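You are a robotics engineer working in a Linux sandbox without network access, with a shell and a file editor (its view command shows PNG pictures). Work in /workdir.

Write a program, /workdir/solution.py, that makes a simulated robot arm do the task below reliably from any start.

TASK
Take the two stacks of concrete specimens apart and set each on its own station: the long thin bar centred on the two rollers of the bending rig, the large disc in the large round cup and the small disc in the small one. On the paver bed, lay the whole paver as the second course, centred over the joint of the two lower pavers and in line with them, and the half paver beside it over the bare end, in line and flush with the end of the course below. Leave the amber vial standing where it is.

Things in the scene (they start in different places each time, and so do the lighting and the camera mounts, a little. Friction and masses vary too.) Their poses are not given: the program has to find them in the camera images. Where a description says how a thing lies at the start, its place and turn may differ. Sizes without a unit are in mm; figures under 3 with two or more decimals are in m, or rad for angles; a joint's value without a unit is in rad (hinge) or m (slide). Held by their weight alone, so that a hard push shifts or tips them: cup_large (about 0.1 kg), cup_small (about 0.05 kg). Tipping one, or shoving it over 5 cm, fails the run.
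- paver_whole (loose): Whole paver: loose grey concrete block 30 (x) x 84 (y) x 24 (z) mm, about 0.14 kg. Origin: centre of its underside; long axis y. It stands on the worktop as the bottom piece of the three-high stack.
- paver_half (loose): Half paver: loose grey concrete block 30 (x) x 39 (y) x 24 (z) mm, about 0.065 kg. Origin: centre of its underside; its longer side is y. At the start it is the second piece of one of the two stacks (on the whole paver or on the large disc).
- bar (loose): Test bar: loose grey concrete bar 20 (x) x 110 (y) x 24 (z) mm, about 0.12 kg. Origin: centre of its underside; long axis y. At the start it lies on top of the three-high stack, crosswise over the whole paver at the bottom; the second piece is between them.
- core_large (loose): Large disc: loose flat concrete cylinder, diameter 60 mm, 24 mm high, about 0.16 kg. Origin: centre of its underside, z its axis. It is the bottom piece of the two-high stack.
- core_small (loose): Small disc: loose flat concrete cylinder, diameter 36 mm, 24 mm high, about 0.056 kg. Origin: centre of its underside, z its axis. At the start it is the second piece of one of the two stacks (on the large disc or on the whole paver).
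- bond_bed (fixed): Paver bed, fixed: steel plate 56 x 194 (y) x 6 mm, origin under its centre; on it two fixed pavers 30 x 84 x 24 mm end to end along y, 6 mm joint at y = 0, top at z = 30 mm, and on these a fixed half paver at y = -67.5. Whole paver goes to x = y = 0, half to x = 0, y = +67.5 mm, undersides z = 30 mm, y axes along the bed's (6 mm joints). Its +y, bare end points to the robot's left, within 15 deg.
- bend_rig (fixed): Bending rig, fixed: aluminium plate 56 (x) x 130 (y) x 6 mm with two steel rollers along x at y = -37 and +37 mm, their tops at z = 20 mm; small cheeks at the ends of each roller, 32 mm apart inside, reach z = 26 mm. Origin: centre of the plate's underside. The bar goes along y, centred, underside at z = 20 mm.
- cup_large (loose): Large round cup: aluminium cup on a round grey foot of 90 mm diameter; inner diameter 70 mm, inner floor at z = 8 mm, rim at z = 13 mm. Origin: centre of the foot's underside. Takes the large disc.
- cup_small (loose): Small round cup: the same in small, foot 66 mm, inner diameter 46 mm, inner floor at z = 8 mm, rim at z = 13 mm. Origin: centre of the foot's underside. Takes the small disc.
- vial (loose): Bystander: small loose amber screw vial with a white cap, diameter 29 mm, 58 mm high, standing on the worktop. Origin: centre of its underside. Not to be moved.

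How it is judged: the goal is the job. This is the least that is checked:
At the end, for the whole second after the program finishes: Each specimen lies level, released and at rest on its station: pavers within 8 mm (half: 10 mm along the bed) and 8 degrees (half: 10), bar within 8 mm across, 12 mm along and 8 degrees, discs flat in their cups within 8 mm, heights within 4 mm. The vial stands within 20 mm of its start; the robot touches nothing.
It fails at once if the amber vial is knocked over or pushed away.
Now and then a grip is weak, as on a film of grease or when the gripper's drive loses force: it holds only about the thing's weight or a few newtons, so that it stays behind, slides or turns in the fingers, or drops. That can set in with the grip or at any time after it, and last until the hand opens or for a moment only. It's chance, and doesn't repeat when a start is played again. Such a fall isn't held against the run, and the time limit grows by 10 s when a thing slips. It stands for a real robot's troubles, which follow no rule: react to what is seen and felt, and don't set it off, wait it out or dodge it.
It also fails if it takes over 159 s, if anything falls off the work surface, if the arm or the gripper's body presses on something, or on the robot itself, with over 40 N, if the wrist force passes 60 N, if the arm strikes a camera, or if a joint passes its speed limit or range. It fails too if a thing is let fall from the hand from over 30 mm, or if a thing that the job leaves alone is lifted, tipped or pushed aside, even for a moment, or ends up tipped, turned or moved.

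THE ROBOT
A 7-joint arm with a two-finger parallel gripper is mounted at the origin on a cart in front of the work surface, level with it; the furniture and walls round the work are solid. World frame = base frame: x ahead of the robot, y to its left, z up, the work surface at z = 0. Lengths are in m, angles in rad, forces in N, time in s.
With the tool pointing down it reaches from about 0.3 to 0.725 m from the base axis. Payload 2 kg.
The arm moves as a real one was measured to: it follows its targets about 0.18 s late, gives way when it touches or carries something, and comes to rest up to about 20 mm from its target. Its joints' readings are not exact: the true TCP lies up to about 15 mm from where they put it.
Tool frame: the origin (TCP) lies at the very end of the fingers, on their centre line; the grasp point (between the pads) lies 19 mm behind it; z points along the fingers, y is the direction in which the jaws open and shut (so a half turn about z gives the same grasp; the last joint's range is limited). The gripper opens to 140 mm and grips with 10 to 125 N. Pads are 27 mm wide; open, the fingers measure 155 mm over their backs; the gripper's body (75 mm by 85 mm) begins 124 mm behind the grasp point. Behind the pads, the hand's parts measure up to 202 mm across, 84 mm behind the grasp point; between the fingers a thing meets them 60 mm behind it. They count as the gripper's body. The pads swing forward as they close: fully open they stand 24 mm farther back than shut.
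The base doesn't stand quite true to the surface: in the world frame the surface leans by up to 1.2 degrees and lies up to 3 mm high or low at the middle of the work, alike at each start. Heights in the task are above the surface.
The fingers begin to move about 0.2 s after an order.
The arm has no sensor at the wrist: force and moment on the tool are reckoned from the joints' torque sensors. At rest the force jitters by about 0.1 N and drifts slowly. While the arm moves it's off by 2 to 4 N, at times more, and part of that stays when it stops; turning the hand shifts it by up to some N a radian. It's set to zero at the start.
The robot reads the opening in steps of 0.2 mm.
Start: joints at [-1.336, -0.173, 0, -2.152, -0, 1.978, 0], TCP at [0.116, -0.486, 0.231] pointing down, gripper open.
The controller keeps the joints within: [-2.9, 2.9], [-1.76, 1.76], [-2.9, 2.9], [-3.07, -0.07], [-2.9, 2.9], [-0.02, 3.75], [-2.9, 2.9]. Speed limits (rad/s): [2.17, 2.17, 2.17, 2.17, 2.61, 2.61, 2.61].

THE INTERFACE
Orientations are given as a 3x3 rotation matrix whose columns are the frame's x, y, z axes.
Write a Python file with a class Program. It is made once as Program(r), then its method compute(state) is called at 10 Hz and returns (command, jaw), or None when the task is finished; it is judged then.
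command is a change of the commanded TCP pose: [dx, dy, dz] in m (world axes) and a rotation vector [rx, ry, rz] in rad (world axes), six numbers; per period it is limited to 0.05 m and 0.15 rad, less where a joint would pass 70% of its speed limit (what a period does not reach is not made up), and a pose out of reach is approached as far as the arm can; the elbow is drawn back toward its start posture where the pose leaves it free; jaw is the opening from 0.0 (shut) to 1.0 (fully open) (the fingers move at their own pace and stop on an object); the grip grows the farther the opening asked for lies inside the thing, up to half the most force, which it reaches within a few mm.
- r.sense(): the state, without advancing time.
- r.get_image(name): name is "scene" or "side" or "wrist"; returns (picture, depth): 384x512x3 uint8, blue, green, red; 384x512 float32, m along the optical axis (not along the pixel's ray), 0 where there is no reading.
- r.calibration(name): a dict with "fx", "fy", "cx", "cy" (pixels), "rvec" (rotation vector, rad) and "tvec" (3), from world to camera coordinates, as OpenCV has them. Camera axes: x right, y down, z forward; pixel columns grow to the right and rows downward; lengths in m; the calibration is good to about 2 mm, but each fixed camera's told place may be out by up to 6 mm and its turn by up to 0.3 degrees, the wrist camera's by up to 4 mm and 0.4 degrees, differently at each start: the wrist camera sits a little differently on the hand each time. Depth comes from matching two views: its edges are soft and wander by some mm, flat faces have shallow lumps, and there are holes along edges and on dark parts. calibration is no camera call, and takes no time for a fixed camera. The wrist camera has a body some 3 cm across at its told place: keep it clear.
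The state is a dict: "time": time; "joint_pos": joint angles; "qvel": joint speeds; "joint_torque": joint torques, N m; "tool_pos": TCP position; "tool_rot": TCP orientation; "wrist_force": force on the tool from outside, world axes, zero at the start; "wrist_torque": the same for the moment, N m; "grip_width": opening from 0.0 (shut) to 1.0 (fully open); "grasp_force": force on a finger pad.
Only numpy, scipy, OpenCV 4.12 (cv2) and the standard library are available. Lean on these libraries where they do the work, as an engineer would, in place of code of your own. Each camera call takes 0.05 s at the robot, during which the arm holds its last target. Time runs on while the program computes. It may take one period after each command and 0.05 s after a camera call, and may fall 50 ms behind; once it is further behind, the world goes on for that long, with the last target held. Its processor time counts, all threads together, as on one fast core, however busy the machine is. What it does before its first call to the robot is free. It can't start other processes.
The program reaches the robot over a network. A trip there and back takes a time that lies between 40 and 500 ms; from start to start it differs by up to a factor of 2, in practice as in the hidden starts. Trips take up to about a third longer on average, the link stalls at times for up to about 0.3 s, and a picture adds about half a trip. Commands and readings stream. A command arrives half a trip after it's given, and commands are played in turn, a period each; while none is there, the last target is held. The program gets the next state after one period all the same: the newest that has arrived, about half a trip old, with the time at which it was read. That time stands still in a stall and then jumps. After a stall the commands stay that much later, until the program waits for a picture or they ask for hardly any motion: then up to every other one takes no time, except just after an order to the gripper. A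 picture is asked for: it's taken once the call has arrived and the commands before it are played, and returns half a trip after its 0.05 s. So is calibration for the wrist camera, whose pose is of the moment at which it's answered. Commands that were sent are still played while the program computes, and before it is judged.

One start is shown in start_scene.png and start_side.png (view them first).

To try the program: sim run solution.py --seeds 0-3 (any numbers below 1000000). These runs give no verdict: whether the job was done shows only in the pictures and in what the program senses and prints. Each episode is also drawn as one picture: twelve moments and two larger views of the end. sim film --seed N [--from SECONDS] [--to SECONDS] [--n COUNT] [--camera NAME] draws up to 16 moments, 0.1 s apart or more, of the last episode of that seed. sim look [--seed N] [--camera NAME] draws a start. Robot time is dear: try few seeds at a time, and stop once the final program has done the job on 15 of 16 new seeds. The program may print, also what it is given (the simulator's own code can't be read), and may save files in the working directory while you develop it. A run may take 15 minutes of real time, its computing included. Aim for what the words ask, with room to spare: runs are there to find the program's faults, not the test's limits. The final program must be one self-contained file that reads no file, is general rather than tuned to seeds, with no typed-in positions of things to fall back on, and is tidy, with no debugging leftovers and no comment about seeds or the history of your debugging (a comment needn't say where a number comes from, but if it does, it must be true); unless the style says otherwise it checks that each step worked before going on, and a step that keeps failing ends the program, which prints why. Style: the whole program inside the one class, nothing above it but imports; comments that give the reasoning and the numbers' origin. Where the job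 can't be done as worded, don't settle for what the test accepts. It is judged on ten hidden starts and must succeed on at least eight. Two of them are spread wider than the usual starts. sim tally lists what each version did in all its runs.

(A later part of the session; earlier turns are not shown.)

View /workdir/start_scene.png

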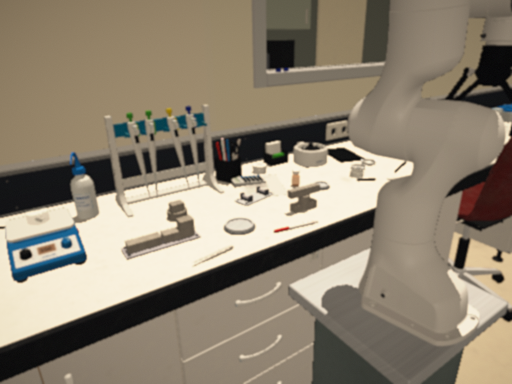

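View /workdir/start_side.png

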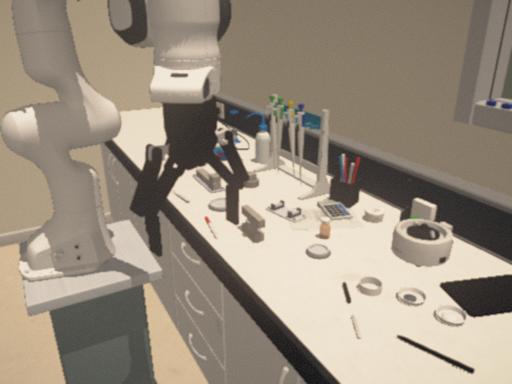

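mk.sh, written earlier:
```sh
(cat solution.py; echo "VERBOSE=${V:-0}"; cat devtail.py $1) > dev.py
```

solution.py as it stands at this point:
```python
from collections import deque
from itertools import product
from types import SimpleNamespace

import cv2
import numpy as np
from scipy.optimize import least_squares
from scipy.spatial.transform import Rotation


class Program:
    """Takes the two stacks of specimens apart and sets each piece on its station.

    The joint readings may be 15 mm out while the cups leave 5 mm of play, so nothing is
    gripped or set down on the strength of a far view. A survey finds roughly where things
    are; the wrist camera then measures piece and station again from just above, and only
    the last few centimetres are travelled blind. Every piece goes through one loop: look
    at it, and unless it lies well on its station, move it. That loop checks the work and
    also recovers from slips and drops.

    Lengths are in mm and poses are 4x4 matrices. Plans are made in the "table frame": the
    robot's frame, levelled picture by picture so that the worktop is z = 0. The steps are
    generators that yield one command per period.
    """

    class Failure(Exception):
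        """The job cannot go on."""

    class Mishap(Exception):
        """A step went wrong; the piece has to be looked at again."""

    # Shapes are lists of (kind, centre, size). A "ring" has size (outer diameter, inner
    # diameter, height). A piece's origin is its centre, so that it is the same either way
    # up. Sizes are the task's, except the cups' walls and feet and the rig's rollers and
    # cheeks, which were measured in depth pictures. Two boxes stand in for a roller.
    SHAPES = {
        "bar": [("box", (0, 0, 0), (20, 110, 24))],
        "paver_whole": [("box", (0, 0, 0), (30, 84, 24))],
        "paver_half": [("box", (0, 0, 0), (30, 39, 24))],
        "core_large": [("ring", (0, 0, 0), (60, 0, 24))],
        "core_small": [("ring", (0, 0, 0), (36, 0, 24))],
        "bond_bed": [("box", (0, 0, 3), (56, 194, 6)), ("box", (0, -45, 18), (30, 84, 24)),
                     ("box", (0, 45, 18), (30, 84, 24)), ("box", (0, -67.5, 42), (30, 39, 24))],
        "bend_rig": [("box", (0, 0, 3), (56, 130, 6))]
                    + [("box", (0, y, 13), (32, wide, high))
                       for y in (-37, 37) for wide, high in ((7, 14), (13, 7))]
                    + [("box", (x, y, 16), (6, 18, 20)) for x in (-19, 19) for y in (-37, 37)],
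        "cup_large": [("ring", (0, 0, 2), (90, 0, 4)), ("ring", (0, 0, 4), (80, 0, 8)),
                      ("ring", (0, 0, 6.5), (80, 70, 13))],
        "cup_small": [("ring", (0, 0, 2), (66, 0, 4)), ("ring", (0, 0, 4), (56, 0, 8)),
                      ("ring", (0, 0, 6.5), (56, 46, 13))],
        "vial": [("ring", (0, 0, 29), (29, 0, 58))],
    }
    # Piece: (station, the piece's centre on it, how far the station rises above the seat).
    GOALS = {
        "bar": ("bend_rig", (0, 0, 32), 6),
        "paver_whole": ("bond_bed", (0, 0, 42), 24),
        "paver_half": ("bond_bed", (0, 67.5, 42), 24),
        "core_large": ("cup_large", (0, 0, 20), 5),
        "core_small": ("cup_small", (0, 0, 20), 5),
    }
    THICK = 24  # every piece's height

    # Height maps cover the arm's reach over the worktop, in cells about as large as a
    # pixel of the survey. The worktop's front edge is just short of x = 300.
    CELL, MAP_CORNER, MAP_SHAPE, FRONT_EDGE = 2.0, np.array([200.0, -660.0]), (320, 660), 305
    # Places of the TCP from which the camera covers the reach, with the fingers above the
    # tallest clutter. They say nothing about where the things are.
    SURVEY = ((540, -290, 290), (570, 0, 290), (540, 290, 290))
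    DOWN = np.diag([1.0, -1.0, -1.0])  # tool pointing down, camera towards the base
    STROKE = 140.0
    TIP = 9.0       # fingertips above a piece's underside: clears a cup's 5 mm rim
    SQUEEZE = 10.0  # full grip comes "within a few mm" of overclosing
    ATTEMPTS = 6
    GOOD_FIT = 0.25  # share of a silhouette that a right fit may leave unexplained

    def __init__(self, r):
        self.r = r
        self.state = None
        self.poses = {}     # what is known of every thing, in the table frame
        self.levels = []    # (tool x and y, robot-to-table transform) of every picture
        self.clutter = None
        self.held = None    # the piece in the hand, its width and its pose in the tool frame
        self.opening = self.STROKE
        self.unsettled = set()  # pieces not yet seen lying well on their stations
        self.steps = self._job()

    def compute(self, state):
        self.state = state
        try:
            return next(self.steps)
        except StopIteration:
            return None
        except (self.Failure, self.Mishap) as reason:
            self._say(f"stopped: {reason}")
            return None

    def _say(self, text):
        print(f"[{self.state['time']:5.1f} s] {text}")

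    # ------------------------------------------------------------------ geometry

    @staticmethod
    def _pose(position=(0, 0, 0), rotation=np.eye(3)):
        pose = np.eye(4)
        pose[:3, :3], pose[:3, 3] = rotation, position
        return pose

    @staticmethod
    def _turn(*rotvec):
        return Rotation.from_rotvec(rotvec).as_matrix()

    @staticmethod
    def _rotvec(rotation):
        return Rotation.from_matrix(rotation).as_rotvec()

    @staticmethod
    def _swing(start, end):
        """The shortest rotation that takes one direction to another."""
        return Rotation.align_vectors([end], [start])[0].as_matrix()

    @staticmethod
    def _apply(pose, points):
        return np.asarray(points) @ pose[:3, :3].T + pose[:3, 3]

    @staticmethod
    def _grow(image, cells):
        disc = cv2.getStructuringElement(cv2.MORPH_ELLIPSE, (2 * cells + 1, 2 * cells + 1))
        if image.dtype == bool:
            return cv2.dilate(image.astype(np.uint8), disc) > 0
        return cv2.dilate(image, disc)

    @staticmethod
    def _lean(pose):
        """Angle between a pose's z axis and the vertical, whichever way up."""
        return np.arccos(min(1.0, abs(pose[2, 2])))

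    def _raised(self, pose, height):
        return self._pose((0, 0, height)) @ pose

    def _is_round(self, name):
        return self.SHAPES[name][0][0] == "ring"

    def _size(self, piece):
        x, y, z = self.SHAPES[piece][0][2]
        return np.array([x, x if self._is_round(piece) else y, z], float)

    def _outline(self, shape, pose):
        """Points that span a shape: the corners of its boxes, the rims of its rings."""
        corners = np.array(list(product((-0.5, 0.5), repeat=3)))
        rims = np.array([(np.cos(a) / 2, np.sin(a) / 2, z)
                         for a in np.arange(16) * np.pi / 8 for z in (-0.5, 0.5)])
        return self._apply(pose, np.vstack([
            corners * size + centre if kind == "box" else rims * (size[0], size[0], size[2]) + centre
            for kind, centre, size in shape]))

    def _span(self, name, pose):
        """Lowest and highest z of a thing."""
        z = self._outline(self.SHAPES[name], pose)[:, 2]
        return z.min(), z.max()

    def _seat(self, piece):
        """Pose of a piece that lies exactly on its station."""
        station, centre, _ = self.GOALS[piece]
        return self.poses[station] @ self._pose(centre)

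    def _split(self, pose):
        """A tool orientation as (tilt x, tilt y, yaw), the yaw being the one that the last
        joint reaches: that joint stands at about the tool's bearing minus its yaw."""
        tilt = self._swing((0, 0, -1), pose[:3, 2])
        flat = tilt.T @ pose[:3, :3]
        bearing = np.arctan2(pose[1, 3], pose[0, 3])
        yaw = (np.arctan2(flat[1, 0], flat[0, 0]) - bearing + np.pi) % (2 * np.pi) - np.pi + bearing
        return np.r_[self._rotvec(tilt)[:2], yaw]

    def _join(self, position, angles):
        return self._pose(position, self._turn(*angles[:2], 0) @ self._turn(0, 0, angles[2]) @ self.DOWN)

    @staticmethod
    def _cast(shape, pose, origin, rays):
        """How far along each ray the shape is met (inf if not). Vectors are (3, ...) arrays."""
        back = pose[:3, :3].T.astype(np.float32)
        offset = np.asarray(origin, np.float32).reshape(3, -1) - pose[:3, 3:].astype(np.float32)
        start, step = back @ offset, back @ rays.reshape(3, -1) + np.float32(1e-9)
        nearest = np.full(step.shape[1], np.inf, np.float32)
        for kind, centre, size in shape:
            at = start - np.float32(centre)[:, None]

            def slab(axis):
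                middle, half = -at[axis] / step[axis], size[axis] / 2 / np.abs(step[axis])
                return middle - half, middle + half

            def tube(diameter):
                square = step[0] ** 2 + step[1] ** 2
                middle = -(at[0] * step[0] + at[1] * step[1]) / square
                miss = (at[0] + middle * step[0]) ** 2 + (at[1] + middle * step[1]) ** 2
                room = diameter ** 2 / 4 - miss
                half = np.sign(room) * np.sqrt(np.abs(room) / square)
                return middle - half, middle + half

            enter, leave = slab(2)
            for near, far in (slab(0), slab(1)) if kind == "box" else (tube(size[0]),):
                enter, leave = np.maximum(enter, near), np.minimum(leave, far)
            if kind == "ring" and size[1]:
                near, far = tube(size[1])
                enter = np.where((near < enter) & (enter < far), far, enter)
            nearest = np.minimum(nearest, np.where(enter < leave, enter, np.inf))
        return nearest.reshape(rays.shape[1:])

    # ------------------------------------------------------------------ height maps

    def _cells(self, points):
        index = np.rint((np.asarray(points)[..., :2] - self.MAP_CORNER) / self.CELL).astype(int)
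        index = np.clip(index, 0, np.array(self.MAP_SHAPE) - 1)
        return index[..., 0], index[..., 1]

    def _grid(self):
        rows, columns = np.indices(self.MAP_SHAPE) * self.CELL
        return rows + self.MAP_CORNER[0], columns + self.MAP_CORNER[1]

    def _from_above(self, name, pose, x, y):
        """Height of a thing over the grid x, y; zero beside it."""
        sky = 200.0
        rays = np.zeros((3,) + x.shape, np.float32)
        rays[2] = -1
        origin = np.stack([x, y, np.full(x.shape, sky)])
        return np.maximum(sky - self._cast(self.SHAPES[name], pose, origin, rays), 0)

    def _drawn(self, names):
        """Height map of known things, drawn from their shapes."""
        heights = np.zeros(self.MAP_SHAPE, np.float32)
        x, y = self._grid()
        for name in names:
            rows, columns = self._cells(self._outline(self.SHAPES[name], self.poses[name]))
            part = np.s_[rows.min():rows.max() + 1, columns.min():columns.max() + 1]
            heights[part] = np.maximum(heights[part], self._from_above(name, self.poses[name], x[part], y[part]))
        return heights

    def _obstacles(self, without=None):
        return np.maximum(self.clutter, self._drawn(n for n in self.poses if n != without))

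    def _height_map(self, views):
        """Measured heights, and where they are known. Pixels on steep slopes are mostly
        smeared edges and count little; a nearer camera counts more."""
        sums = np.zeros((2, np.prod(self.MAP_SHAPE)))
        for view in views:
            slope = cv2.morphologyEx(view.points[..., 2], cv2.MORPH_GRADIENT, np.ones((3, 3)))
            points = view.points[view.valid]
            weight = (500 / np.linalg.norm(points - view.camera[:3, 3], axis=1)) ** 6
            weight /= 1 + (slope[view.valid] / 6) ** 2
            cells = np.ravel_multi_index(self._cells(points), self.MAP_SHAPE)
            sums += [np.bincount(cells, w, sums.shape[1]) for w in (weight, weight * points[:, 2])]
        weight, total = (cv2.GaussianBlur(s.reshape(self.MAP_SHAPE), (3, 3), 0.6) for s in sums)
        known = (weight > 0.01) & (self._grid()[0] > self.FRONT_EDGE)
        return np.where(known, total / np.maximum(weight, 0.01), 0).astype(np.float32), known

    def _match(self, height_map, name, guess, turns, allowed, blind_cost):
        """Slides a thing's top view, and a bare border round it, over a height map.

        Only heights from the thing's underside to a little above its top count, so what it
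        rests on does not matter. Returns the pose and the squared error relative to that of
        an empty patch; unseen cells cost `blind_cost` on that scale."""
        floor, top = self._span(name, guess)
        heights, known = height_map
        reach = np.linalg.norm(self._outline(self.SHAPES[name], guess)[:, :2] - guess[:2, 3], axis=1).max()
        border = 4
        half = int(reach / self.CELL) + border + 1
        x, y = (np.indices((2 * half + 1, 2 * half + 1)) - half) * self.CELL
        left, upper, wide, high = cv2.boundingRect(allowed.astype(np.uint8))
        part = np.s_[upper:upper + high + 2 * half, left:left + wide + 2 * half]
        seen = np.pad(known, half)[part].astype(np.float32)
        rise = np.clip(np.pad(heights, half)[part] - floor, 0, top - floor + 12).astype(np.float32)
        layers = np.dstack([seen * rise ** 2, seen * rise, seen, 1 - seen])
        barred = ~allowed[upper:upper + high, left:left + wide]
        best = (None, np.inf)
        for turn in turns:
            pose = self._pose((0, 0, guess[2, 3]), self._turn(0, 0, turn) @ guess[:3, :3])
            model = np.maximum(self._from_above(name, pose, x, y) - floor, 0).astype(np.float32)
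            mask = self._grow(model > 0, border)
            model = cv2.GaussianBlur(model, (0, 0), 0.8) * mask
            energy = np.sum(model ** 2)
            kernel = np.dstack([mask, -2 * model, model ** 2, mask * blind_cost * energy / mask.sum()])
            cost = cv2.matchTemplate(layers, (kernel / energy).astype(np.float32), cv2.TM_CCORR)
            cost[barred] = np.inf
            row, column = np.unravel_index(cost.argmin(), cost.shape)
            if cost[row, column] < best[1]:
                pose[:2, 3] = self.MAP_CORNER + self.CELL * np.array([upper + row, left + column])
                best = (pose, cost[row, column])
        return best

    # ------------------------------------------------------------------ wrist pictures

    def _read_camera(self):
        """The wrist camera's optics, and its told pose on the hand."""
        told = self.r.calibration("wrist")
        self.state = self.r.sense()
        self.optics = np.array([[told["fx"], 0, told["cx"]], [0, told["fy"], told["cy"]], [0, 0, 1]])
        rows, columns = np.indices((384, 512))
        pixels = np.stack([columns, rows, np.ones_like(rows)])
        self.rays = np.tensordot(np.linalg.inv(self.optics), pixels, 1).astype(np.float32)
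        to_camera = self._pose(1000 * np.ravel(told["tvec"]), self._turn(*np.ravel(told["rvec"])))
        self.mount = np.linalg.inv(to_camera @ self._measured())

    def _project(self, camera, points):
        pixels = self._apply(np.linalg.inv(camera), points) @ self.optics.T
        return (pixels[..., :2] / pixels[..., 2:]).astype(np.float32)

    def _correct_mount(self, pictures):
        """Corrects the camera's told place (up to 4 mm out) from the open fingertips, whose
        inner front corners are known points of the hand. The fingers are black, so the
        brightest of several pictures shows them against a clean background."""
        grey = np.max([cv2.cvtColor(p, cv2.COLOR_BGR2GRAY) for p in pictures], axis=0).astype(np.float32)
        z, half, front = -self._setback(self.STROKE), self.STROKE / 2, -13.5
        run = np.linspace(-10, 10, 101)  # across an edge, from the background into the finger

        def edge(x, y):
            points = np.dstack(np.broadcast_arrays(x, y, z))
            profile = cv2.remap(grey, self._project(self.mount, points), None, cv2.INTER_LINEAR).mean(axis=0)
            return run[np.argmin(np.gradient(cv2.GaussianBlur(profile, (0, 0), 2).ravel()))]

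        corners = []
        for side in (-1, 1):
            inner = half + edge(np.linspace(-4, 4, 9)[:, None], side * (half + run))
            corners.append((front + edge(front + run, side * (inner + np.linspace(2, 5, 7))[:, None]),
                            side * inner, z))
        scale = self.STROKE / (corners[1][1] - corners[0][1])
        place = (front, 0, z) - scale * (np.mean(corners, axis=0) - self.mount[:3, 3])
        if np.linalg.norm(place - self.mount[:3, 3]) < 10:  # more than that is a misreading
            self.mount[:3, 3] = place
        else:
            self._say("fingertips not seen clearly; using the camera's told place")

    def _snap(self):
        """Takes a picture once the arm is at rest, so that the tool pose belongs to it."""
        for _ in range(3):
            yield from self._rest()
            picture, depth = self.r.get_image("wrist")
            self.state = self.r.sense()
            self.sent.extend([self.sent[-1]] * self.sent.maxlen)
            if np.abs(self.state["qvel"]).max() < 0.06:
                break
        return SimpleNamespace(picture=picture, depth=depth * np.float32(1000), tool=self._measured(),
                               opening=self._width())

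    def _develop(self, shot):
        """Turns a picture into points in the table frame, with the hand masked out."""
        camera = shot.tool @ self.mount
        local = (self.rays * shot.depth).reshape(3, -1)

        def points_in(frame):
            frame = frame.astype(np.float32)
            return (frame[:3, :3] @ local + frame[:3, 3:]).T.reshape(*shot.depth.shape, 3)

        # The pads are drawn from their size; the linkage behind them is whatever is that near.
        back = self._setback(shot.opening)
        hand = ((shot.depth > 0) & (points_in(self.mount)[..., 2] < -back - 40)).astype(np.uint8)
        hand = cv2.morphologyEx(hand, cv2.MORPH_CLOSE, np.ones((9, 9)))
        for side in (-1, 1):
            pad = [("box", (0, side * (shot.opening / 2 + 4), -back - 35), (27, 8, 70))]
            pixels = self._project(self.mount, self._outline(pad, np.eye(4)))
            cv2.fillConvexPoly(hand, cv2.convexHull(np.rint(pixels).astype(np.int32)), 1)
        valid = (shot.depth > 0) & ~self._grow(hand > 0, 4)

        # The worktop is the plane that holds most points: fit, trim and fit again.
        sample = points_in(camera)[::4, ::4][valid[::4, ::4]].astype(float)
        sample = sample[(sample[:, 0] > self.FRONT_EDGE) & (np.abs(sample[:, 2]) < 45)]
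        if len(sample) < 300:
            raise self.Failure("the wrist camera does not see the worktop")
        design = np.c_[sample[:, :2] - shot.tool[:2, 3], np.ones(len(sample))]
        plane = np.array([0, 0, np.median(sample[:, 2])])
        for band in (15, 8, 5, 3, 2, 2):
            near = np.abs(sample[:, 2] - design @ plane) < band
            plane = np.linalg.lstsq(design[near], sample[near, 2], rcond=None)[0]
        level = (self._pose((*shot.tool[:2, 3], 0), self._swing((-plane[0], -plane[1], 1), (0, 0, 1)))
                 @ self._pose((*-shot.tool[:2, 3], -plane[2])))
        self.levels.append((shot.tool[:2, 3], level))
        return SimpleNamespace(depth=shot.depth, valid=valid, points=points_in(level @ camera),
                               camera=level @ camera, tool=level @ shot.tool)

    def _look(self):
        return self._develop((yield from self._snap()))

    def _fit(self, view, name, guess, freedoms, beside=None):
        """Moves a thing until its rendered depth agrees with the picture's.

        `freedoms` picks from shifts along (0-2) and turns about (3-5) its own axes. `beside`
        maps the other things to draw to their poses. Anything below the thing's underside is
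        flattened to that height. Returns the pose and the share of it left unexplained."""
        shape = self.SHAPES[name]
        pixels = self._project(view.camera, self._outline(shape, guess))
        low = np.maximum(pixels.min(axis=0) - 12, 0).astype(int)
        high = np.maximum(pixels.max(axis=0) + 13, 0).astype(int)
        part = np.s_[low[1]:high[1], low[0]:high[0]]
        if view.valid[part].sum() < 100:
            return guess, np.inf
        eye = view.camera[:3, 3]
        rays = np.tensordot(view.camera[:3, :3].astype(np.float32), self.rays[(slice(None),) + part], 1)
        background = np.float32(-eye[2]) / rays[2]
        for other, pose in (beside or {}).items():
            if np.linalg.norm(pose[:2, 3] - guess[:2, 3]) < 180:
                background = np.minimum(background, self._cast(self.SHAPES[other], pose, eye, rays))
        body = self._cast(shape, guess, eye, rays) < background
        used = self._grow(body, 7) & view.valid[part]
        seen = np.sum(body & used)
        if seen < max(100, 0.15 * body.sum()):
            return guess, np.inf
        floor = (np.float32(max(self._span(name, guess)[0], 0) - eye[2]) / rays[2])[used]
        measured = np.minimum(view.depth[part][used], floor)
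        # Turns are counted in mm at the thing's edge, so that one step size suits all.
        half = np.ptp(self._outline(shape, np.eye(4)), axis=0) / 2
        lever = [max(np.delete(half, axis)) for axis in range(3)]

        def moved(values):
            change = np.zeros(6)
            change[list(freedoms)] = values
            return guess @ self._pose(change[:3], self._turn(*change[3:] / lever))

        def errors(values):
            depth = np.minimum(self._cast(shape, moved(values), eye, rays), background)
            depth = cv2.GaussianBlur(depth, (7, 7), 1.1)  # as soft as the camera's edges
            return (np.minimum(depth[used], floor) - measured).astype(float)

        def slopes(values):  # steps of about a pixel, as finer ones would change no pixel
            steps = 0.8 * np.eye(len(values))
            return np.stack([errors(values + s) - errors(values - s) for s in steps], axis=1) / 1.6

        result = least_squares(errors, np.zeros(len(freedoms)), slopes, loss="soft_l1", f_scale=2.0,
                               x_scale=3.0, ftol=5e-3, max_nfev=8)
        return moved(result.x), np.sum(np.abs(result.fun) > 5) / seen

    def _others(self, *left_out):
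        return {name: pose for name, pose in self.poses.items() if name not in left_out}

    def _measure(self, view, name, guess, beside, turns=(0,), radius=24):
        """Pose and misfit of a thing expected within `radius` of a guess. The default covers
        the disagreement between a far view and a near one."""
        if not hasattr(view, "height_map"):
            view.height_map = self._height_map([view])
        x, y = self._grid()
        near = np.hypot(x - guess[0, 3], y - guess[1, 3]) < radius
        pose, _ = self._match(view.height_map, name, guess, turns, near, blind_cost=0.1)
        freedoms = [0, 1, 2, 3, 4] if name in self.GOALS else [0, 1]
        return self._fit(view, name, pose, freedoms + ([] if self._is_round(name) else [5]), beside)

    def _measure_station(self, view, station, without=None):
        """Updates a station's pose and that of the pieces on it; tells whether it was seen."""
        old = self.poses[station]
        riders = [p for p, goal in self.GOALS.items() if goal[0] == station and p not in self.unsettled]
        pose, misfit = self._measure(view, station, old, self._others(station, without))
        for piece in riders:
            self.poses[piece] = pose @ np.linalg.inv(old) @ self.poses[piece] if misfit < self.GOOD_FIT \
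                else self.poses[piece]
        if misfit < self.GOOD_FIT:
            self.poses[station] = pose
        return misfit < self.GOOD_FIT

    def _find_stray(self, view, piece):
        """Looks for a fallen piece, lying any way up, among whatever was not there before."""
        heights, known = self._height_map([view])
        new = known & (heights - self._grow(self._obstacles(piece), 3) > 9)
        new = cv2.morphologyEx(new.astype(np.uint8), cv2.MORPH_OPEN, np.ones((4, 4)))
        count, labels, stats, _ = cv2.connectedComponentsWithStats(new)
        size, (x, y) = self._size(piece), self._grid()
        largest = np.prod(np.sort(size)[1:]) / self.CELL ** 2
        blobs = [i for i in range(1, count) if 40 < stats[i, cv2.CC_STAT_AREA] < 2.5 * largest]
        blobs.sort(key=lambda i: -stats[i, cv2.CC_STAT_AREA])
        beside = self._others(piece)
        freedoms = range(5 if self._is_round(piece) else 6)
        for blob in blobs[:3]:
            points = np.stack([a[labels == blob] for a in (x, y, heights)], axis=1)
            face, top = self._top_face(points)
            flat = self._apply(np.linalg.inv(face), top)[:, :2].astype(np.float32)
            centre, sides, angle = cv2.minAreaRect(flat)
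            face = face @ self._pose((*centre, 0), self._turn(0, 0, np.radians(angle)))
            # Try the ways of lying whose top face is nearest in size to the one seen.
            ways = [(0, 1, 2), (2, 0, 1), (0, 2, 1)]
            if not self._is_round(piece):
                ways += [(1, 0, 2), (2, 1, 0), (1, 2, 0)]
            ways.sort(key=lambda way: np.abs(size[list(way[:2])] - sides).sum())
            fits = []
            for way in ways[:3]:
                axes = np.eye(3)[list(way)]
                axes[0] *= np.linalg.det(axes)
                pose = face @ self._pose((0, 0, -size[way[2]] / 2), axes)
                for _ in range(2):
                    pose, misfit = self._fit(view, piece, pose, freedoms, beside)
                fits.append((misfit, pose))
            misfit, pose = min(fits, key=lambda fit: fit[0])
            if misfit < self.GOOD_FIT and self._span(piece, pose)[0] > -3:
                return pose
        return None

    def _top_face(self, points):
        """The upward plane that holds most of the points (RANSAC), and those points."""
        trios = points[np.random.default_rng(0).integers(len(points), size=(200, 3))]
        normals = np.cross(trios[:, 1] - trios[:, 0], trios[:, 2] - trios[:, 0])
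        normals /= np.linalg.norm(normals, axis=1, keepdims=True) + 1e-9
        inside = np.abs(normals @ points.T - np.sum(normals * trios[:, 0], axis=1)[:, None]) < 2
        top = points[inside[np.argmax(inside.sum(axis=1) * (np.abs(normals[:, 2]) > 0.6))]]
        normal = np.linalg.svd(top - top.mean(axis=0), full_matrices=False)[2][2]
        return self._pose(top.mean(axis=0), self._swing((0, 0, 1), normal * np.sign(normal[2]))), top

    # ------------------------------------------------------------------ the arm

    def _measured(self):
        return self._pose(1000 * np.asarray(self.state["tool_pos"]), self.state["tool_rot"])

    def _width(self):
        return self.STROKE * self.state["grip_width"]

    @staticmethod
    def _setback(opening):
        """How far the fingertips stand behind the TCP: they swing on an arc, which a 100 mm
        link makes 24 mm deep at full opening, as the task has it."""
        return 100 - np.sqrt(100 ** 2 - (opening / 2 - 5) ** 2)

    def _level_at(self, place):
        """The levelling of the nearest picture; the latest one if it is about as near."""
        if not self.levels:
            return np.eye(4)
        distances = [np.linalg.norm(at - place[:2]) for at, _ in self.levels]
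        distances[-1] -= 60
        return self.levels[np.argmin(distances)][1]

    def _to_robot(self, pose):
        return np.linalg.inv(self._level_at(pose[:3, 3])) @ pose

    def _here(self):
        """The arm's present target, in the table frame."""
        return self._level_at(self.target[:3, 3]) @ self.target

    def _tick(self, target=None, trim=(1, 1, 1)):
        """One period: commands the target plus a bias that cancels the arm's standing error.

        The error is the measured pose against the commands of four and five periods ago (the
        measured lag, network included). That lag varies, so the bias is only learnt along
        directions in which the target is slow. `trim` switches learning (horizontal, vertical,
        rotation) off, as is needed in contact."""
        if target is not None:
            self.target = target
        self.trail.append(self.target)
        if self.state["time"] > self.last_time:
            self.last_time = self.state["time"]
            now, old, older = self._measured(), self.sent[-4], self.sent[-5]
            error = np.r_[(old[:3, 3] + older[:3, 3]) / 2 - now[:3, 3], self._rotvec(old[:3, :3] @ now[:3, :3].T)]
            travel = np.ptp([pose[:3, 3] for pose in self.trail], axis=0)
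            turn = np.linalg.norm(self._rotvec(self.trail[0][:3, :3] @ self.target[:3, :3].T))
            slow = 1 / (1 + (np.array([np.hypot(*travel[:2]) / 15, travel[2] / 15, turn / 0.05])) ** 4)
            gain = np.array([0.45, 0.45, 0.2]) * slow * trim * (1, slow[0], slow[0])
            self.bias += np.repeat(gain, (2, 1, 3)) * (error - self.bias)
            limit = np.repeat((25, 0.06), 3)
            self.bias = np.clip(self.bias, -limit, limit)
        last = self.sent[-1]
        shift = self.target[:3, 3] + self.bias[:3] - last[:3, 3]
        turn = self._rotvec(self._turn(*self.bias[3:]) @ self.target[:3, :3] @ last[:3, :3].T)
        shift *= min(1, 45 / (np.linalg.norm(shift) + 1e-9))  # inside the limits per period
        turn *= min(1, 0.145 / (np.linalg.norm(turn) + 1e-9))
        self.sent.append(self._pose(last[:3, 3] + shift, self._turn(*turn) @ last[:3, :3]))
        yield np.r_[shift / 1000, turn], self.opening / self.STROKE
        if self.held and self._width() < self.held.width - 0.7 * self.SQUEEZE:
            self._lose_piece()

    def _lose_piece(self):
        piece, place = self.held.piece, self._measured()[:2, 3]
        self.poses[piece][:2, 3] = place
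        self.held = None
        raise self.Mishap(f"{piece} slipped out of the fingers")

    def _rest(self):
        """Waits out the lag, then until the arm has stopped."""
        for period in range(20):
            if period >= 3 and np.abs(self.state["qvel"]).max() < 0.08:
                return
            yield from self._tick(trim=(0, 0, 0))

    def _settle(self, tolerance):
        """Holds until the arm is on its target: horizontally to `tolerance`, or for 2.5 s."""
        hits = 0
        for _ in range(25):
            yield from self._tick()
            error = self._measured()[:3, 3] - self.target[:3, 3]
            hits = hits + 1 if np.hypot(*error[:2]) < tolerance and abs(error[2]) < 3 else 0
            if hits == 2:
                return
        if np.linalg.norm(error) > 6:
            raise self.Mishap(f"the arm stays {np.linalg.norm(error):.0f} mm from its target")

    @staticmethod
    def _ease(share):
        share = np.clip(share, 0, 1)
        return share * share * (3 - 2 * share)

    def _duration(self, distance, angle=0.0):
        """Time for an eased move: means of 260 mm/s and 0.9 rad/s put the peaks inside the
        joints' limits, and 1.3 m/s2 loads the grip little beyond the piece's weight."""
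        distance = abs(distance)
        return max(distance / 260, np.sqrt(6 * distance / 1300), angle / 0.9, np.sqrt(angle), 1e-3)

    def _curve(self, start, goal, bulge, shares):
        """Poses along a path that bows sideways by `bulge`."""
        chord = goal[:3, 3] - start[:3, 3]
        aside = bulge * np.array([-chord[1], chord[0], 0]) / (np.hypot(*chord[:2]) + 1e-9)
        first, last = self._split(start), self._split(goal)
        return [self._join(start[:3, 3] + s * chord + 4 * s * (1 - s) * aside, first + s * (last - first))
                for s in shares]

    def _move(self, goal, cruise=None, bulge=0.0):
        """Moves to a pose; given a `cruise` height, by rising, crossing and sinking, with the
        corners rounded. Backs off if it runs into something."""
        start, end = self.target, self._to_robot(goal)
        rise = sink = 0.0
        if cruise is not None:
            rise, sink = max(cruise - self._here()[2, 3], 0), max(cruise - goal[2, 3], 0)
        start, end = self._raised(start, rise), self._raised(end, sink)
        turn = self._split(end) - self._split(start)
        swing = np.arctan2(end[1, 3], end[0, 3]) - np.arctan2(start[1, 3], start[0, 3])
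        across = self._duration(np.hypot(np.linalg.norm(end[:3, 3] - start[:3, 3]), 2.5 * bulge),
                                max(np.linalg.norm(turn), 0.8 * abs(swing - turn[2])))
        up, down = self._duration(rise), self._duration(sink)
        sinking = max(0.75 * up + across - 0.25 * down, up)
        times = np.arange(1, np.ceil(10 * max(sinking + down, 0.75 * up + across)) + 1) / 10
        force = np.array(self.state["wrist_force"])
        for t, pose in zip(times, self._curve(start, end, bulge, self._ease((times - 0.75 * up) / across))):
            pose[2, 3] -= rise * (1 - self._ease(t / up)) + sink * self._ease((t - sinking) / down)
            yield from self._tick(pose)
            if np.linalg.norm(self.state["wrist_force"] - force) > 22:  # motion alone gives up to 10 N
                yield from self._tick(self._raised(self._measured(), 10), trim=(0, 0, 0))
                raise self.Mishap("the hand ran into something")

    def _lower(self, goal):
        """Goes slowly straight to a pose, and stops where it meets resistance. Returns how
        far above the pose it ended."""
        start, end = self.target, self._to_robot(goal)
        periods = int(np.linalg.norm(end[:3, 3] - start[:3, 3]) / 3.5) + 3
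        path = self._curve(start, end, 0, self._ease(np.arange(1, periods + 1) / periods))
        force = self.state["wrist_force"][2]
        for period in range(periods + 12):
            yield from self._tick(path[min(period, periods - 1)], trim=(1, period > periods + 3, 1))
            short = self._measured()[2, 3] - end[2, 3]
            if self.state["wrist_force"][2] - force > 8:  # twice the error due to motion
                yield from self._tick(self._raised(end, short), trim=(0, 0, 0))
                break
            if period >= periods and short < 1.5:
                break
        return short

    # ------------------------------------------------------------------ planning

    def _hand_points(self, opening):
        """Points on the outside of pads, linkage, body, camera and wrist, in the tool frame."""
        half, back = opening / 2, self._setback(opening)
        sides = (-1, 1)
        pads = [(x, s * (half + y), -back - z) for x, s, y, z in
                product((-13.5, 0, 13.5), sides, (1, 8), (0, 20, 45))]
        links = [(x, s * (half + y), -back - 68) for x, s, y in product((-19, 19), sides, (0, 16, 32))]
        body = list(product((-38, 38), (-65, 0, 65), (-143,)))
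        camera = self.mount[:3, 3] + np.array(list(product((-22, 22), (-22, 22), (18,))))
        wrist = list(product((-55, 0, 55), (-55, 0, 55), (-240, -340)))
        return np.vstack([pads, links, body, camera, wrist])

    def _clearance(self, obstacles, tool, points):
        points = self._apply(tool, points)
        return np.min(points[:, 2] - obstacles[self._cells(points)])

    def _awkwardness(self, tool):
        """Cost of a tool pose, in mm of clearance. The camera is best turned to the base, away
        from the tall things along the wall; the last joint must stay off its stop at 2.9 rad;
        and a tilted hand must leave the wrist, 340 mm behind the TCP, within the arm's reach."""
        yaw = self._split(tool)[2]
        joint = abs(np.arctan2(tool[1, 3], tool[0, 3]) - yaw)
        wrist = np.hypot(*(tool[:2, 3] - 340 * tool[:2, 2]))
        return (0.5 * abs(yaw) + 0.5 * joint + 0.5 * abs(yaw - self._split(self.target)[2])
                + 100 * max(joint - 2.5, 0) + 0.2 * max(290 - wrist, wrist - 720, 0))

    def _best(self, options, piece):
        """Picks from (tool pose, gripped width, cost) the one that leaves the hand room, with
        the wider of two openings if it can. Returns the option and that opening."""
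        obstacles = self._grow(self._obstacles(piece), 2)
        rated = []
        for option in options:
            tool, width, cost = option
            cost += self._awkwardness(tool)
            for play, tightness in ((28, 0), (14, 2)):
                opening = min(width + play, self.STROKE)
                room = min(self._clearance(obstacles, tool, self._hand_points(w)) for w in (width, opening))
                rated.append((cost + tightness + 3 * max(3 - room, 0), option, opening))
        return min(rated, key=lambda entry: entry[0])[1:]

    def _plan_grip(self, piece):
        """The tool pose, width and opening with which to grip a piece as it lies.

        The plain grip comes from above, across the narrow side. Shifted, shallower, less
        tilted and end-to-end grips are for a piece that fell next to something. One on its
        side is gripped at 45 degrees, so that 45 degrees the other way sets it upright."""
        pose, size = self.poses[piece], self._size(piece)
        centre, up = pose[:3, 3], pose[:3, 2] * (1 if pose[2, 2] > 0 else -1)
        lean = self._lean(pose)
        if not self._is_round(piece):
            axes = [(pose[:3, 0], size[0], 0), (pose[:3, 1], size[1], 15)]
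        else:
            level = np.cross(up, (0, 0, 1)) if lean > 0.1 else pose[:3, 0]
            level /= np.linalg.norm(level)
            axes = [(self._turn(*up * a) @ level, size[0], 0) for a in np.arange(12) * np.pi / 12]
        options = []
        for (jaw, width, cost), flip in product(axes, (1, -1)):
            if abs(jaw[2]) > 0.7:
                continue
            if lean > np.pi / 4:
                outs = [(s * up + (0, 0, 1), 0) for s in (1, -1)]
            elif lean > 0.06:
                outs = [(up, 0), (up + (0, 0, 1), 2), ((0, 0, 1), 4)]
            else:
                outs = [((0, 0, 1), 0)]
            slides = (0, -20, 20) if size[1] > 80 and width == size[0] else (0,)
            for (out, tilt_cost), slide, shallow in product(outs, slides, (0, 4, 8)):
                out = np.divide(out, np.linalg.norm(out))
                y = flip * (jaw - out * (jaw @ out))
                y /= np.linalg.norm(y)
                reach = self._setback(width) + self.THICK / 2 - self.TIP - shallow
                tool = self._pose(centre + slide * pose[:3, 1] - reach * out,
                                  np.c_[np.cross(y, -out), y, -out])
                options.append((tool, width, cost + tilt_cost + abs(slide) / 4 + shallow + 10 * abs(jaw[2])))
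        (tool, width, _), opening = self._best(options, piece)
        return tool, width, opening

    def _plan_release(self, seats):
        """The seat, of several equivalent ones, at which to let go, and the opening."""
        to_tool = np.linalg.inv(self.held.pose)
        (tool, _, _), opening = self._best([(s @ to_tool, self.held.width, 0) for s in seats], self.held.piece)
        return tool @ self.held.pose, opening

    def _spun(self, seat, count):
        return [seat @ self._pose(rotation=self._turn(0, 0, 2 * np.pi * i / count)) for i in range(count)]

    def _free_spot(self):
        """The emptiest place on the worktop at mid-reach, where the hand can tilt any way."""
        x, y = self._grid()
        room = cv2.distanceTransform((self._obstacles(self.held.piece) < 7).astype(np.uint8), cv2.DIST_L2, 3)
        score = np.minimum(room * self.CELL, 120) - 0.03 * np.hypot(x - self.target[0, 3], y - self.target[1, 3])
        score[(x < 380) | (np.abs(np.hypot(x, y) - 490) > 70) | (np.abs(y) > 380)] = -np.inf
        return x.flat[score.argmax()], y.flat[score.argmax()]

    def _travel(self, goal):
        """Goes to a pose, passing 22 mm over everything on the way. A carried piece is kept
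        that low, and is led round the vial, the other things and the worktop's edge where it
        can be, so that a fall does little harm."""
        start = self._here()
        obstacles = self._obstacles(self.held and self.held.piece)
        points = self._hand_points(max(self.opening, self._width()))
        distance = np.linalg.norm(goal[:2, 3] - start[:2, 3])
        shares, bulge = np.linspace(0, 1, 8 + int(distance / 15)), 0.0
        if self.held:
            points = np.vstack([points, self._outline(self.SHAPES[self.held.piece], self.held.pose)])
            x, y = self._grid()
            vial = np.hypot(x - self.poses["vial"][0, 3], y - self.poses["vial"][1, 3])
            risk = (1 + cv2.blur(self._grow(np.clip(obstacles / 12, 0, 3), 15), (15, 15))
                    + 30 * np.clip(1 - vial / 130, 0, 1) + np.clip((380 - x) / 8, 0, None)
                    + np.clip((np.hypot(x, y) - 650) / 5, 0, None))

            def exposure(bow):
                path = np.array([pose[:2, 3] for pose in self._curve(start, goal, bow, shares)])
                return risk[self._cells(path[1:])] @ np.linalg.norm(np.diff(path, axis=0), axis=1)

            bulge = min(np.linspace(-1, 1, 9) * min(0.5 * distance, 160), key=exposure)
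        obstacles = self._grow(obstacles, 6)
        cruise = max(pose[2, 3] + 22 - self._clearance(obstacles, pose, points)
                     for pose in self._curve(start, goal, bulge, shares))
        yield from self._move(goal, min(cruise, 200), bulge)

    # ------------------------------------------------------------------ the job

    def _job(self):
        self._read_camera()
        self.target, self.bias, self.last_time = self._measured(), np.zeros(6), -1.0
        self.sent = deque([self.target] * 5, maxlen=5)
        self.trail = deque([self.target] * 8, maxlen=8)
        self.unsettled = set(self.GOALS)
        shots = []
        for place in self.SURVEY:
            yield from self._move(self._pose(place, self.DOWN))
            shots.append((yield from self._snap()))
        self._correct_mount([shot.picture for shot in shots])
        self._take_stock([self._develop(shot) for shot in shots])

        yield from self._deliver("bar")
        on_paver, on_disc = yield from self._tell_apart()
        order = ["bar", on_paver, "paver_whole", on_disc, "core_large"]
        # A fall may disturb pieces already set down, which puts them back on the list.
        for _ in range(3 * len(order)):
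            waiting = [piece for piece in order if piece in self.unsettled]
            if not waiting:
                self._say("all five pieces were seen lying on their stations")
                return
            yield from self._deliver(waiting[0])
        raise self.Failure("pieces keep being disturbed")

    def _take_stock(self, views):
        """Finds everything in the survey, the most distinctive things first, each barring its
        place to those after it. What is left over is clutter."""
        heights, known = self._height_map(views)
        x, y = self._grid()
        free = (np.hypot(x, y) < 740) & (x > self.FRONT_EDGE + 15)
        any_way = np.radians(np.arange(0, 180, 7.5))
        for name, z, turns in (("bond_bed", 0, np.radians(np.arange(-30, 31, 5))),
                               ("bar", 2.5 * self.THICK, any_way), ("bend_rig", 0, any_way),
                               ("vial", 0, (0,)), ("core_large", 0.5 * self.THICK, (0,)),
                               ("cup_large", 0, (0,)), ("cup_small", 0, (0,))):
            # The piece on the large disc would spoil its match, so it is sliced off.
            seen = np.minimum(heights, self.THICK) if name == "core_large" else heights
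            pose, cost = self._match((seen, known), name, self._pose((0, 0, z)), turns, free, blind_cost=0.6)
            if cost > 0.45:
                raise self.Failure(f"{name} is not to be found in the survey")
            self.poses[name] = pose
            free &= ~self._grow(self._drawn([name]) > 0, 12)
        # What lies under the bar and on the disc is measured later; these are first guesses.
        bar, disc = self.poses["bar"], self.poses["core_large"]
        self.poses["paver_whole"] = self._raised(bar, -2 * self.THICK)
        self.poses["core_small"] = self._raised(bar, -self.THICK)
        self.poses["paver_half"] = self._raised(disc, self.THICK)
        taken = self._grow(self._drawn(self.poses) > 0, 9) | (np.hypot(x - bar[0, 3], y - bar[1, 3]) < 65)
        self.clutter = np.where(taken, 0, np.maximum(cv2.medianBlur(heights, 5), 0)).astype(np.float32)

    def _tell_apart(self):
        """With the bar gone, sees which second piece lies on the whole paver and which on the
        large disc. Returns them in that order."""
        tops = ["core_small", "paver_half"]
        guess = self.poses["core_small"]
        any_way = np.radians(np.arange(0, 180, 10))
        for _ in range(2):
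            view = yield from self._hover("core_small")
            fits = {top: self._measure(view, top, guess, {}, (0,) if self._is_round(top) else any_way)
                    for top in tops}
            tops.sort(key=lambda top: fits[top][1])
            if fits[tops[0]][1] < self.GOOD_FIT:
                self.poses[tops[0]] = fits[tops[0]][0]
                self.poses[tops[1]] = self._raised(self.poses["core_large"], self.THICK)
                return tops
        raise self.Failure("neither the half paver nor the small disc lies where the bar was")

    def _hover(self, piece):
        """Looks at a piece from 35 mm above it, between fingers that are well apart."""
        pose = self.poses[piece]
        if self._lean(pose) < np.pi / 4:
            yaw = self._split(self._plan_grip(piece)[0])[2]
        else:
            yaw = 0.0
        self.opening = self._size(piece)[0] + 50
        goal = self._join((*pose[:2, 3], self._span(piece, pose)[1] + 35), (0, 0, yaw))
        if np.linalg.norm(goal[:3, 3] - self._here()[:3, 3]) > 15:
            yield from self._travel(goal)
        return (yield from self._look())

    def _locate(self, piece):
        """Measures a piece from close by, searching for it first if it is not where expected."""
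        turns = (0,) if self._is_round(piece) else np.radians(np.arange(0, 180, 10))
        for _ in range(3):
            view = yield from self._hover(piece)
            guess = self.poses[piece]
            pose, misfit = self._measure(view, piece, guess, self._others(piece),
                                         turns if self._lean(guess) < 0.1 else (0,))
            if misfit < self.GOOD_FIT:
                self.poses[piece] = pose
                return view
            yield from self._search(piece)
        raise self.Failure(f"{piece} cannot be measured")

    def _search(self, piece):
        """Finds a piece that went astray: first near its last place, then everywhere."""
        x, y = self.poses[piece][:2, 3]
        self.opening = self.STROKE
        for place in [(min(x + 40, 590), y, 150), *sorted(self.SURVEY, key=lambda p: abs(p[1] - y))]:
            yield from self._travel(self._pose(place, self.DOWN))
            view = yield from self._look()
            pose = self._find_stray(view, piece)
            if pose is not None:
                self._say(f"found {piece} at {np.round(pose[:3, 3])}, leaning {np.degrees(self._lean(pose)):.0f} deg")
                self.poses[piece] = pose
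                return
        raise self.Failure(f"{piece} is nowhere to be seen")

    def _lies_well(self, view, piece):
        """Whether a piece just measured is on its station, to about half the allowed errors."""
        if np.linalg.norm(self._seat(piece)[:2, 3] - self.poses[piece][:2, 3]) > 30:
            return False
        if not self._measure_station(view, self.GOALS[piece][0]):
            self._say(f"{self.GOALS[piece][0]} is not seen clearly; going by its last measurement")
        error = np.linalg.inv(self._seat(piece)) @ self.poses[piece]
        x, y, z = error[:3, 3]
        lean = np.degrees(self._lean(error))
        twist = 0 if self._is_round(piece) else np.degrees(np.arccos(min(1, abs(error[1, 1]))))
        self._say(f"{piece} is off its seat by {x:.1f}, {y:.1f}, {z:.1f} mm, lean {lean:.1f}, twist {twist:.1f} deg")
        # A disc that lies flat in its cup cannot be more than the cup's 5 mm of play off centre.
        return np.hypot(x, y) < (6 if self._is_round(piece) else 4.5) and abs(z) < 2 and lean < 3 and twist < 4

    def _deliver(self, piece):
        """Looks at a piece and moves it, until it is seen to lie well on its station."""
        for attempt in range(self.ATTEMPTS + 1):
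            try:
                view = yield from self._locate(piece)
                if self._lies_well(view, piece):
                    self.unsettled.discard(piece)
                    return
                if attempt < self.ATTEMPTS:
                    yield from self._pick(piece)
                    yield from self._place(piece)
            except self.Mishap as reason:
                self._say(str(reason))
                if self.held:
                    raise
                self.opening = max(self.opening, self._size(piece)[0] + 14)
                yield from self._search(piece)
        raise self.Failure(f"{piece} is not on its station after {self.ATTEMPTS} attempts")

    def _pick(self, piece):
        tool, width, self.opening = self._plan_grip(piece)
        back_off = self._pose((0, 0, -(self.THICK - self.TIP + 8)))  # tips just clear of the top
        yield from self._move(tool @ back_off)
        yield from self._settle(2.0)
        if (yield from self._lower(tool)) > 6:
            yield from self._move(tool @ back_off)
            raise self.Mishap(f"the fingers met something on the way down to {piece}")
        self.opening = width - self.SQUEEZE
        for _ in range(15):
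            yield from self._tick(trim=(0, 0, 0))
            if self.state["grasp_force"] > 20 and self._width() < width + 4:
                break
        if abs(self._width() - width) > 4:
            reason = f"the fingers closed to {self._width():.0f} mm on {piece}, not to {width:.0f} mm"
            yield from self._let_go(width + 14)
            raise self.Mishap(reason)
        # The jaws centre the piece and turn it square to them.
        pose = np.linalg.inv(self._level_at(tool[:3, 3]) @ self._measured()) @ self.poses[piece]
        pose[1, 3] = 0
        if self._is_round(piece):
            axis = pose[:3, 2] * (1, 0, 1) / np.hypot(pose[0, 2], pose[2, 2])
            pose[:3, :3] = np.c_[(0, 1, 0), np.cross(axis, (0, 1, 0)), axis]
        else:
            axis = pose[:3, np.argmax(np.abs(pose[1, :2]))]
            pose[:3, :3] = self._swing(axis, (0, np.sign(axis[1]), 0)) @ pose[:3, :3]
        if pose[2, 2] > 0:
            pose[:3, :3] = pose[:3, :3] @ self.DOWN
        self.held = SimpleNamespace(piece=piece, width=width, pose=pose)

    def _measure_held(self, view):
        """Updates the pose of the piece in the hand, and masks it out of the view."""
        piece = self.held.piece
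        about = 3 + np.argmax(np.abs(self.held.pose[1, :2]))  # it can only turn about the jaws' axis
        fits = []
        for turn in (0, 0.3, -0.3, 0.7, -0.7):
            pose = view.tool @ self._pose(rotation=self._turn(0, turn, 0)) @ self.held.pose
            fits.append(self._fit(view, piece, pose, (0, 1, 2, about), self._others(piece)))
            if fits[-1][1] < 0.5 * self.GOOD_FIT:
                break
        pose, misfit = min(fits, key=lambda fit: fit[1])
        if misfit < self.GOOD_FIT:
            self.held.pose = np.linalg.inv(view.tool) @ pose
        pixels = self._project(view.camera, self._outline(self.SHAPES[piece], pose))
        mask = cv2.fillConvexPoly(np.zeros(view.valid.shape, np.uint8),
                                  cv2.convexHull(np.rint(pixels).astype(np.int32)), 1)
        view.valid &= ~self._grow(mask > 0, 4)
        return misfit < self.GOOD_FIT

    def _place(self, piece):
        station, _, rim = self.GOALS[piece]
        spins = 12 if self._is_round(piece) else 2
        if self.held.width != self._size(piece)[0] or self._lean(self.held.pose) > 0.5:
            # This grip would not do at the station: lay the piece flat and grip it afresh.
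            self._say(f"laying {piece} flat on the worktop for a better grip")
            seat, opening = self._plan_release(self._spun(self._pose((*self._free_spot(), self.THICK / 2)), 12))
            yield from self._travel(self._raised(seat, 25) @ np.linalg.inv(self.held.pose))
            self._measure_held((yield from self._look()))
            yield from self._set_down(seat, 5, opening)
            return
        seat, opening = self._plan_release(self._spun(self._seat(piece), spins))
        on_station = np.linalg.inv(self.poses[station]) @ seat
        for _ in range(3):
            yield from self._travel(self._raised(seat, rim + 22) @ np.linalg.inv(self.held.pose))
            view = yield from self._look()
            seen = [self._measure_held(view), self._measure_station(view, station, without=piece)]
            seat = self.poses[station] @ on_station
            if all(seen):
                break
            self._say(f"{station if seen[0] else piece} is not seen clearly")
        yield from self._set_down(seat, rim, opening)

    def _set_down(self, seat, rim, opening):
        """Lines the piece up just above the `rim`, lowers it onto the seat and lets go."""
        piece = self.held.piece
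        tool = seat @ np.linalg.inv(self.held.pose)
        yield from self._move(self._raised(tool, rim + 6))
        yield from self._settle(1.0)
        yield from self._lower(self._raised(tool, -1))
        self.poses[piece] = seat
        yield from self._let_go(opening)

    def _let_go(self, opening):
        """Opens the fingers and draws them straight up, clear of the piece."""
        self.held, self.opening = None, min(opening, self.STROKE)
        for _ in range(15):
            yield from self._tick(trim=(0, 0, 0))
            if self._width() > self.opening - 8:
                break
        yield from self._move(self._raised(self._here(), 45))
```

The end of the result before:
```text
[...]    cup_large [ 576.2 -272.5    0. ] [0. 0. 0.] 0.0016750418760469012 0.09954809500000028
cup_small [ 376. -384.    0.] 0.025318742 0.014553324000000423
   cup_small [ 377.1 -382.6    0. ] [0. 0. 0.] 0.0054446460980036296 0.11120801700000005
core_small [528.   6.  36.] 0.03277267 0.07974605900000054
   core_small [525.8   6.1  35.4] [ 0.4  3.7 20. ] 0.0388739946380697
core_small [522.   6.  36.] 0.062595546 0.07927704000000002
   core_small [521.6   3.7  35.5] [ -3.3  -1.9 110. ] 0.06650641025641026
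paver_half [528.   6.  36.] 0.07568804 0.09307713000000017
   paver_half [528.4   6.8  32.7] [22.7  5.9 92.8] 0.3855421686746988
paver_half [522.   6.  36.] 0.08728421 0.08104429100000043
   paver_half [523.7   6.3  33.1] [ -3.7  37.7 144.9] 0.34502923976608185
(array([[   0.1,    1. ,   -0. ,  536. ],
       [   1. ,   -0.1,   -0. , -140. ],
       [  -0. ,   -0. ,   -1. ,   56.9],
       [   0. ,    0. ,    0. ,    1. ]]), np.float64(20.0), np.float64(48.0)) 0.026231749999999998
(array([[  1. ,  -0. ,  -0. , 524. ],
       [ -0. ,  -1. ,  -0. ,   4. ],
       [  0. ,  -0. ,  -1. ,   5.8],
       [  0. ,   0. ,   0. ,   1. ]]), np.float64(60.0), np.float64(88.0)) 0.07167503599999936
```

```bash
cd /workdir; python3 - <<'E'
s=open('solution.py').read()
s=s.replace('''        return self._fit(view, name, pose, freedoms + ([] if self._is_round(name) else [5]), beside)
''','''        pose, misfit = self._fit(view, name, pose, freedoms + ([] if self._is_round(name) else [5]), beside)
        # A slope of under 2.5 mm across a piece is the depth's noise: the piece lies level.
        if name in self.GOALS and np.max(np.abs(pose[2, :2]) * self._size(name)[:2]) < 2.5:
            pose[:3, :3] = self._swing(pose[:3, 2], (0, 0, np.sign(pose[2, 2]))) @ pose[:3, :3]
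        return pose, misfit
''')
open('solution.py','w').write(s)
E
V=1 sh mk.sh; sim run dev.py --seeds 1
```

```text
seed 1: ran (101.65 s, 3.35 s of it while the program computed)
  peaks (forces smoothed over 0.04 s; joint_speed as a share of its limit): {'wrist_N': 11.16, 'joint_speed': 0.65}
  printed:
    mount [ -83.5  -16.4 -221.6] [-2.  -3.   2.8]
    survey bond_bed [480. 348.   0.] 10 0.05
    survey bar [ 536. -136.   60.] 172 0.22
    survey bend_rig [ 616. -106.    0.] 0 0.13
    survey vial [576. 178.   0.] 0 0.13
    survey core_large [526.   4.  12.] 0 0.08
    survey cup_large [ 576. -278.    0.] 0 0.02
    survey cup_small [ 374. -388.    0.] 0 0.02
       13.8 shot 3 fit bar [ 535.2 -128.5   59.4] yaw 177.0 lean 0.3 misfit 0.080 moved [-0.8 -2.5 -0.6]
       19.1 shot 4 fit bar [ 612.5 -104.1   52.3] yaw -179.4 lean 0.6 misfit 0.074 moved [-0.   0.5 -0.1]
       held bar [-0.4  0.  -2.8] [ 0.  -0.  -2.7] lean 0.3 F 63
       19.1 shot 4 fit bend_rig [612.9 -98.3   0. ] yaw -1.6 lean 0.0 misfit 0.055 moved [-1.1 -2.3  0. ]
       24.4 shot 5 fit bar [614.  -99.8  31.4] yaw 178.3 lean 1.2 misfit 0.097 moved [-0.  -1.8 -0.6]
       24.4 shot 5 fit bend_rig [612.4 -98.4   0. ] yaw -2.0 lean 0.0 misfit 0.109 moved [ 0.4 -2.4  0. ]
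    [ 24.4 s] bar is off its seat by 1.6, -1.3, -0.6 mm, lean 0.0, twist 0.3 deg
       26.8 shot 6 fit core_small [ 534.  -127.    35.6] yaw 172.5 lean 4.8 misfit 0.430 moved [-2.   1.  -0.4]
       26.8 shot 6 fit paver_half [ 533.9 -128.5   35.6] yaw 176.3 lean 1.0 misfit 0.076 moved [-2.1 -0.5 -0.4]
       27.4 shot 7 fit paver_half [ 534.2 -128.5   35.4] yaw 176.6 lean 1.0 misfit 0.083 moved [-1.8 -0.5 -0.1]
       36.5 shot 8 fit paver_half [473.8 411.6  76.6] yaw -169.4 lean 1.2 misfit 0.015 moved [ 0.4  1.  -0.2]
       held paver_half [ 1.4  0.  -3.8] [ 2.4  0.6 -3.6] lean 2.2 F 63
       36.5 shot 8 fit bond_bed [477.  359.8   0. ] yaw 11.0 lean 0.0 misfit 0.047 moved [-3.   3.8  0. ]
       41.4 shot 9 fit paver_half [464.7 426.6  41.8] yaw -172.2 lean 1.0 misfit 0.076 moved [-1.3 -1.4 -0.2]
       41.4 shot 9 fit bond_bed [477.2 359.9   0. ] yaw 11.3 lean 0.0 misfit 0.062 moved [-0.8 -0.1  0. ]
    [ 41.4 s] paver_half is off its seat by 0.8, 0.3, -0.2 mm, lean 0.0, twist 3.5 deg
       45.4 shot 10 fit paver_whole [ 535.7 -128.2   11.5] yaw 175.8 lean 0.4 misfit 0.053 moved [-0.3 -2.2 -0.5]
       53.5 shot 11 fit paver_whole [475.4 353.1  81. ] yaw -167.5 lean 1.4 misfit 0.039 moved [-0.3  0.8 -0.2]
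       held paver_whole [ 0.4  0.  -3.2] [ 1.2 -0.1 -3.1] lean 0.2 F 63
       53.5 shot 11 fit bond_bed [477.1 358.7   0. ] yaw 11.3 lean 0.0 misfit 0.057 moved [-0.9 -1.3  0. ]
       57.9 shot 12 fit paver_whole [481.1 360.8  41.4] yaw -171.6 lean 1.8 misfit 0.087 moved [-0.9 -1.2 -0.6]
       57.9 shot 12 fit bond_bed [477.1 358.4   0. ] yaw 10.8 lean 0.0 misfit 0.150 moved [-0.9 -1.6  0. ]
    [ 57.9 s] paver_whole is off its seat by 4.4, 1.6, -0.6 mm, lean 0.0, twist 2.5 deg
       62.7 shot 13 fit paver_whole [482.1 364.7  83.3] yaw -171.3 lean 0.9 misfit 0.025 moved [ 0.   0.7 -0. ]
       held paver_whole [-1.7  0.  -3.2] [-1.   0.1 -3.2] lean 0.0 F 63
       62.7 shot 13 fit bond_bed [475.8 358.    0. ] yaw 11.0 lean 0.0 misfit 0.041 moved [-0.2 -0.   0. ]
       68.5 shot 14 fit paver_whole [478.4 358.6  41.8] yaw -170.8 lean 0.5 misfit 0.088 moved [ 0.4 -1.4 -0.2]
       68.5 shot 14 fit bond_bed [476.9 358.7   0. ] yaw 11.1 lean 0.0 misfit 0.126 moved [-1.1 -1.3  0. ]
    [ 68.5 s] paver_whole is off its seat by 1.4, -0.4, -0.2 mm, lean 0.0, twist 1.9 deg
       71.9 shot 15 fit core_small [526.    9.4  35.1] yaw -0.1 lean 5.5 misfit 0.066 moved [-2.  -0.6 -0.9]
    [ 77.0 s] the fingers closed to 32 mm on core_small, not to 36 mm
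       78.4 shot 16 fit core_small [528.4   4.   35. ] yaw 63.5 lean 6.3 misfit 0.065 moved [-0.5 -1.  -0.5]
       78.4 shot 16 fit core_small [528.4   4.   35. ] yaw 63.5 lean 6.3 misfit 0.078 moved [0. 0. 0.]
       78.4 shot 16 fit core_small [527.4   5.2  33.4] yaw -123.8 lean 72.7 misfit 0.579 moved [-1.5  0.3  3.9]
       78.4 shot 16 fit core_small [527.4   5.2  33.4] yaw -123.8 lean 72.7 misfit 0.483 moved [-0.  0.  0.]
       78.4 shot 16 fit core_small [528.2   2.3  33.8] yaw 152.9 lean 61.6 misfit 0.515 moved [-0.6 -2.6  4.3]
       78.4 shot 16 fit core_small [528.3   2.3  33.8] yaw 153.0 lean 61.7 misfit 0.442 moved [0.1 0.  0. ]
    [ 78.4 s] found core_small at [528.   4.  35.], leaning 6 deg
       79.9 shot 17 fit core_small [527.2   7.2  35. ] yaw 63.6 lean 5.6 misfit 0.098 moved [-2.8  1.2 -0.1]
       87.4 shot 18 fit core_small [ 378.5 -384.1   47.1] yaw -91.4 lean 4.3 misfit 0.012 moved [-0.1 -0.3  0.2]
       held core_small [-0.2  0.  -3.9] [-0.3  0.3 -4.1] lean 4.7 F 63
       87.4 shot 18 fit cup_small [ 374.5 -380.4    0. ] yaw 0.0 lean 0.0 misfit 0.005 moved [ 0.5 -0.4  0. ]
       93.0 shot 19 fit core_small [ 371.3 -378.3   18.9] yaw -90.0 lean 2.5 misfit 0.074 moved [-2.7 -0.3 -1.1]
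       93.0 shot 19 fit cup_small [ 372.8 -380.5    0. ] yaw 0.0 lean 0.0 misfit 0.076 moved [-1.2  1.5  0. ]
    [ 93.0 s] core_small is off its seat by -1.5, 2.2, -1.1 mm, lean 0.0, twist 0.0 deg
       96.5 shot 20 fit core_large [523.9  10.8  11.1] yaw 0.0 lean 1.2 misfit 0.075 moved [-2.1  0.8 -0.9]
    [100.2 s] the hand ran into something
    [100.2 s] stopped: the hand ran into something
    tag 252618 cpu 3.6
seed 1 drawn, picture: /workdir/pics/film_2_1.png
1 run
```

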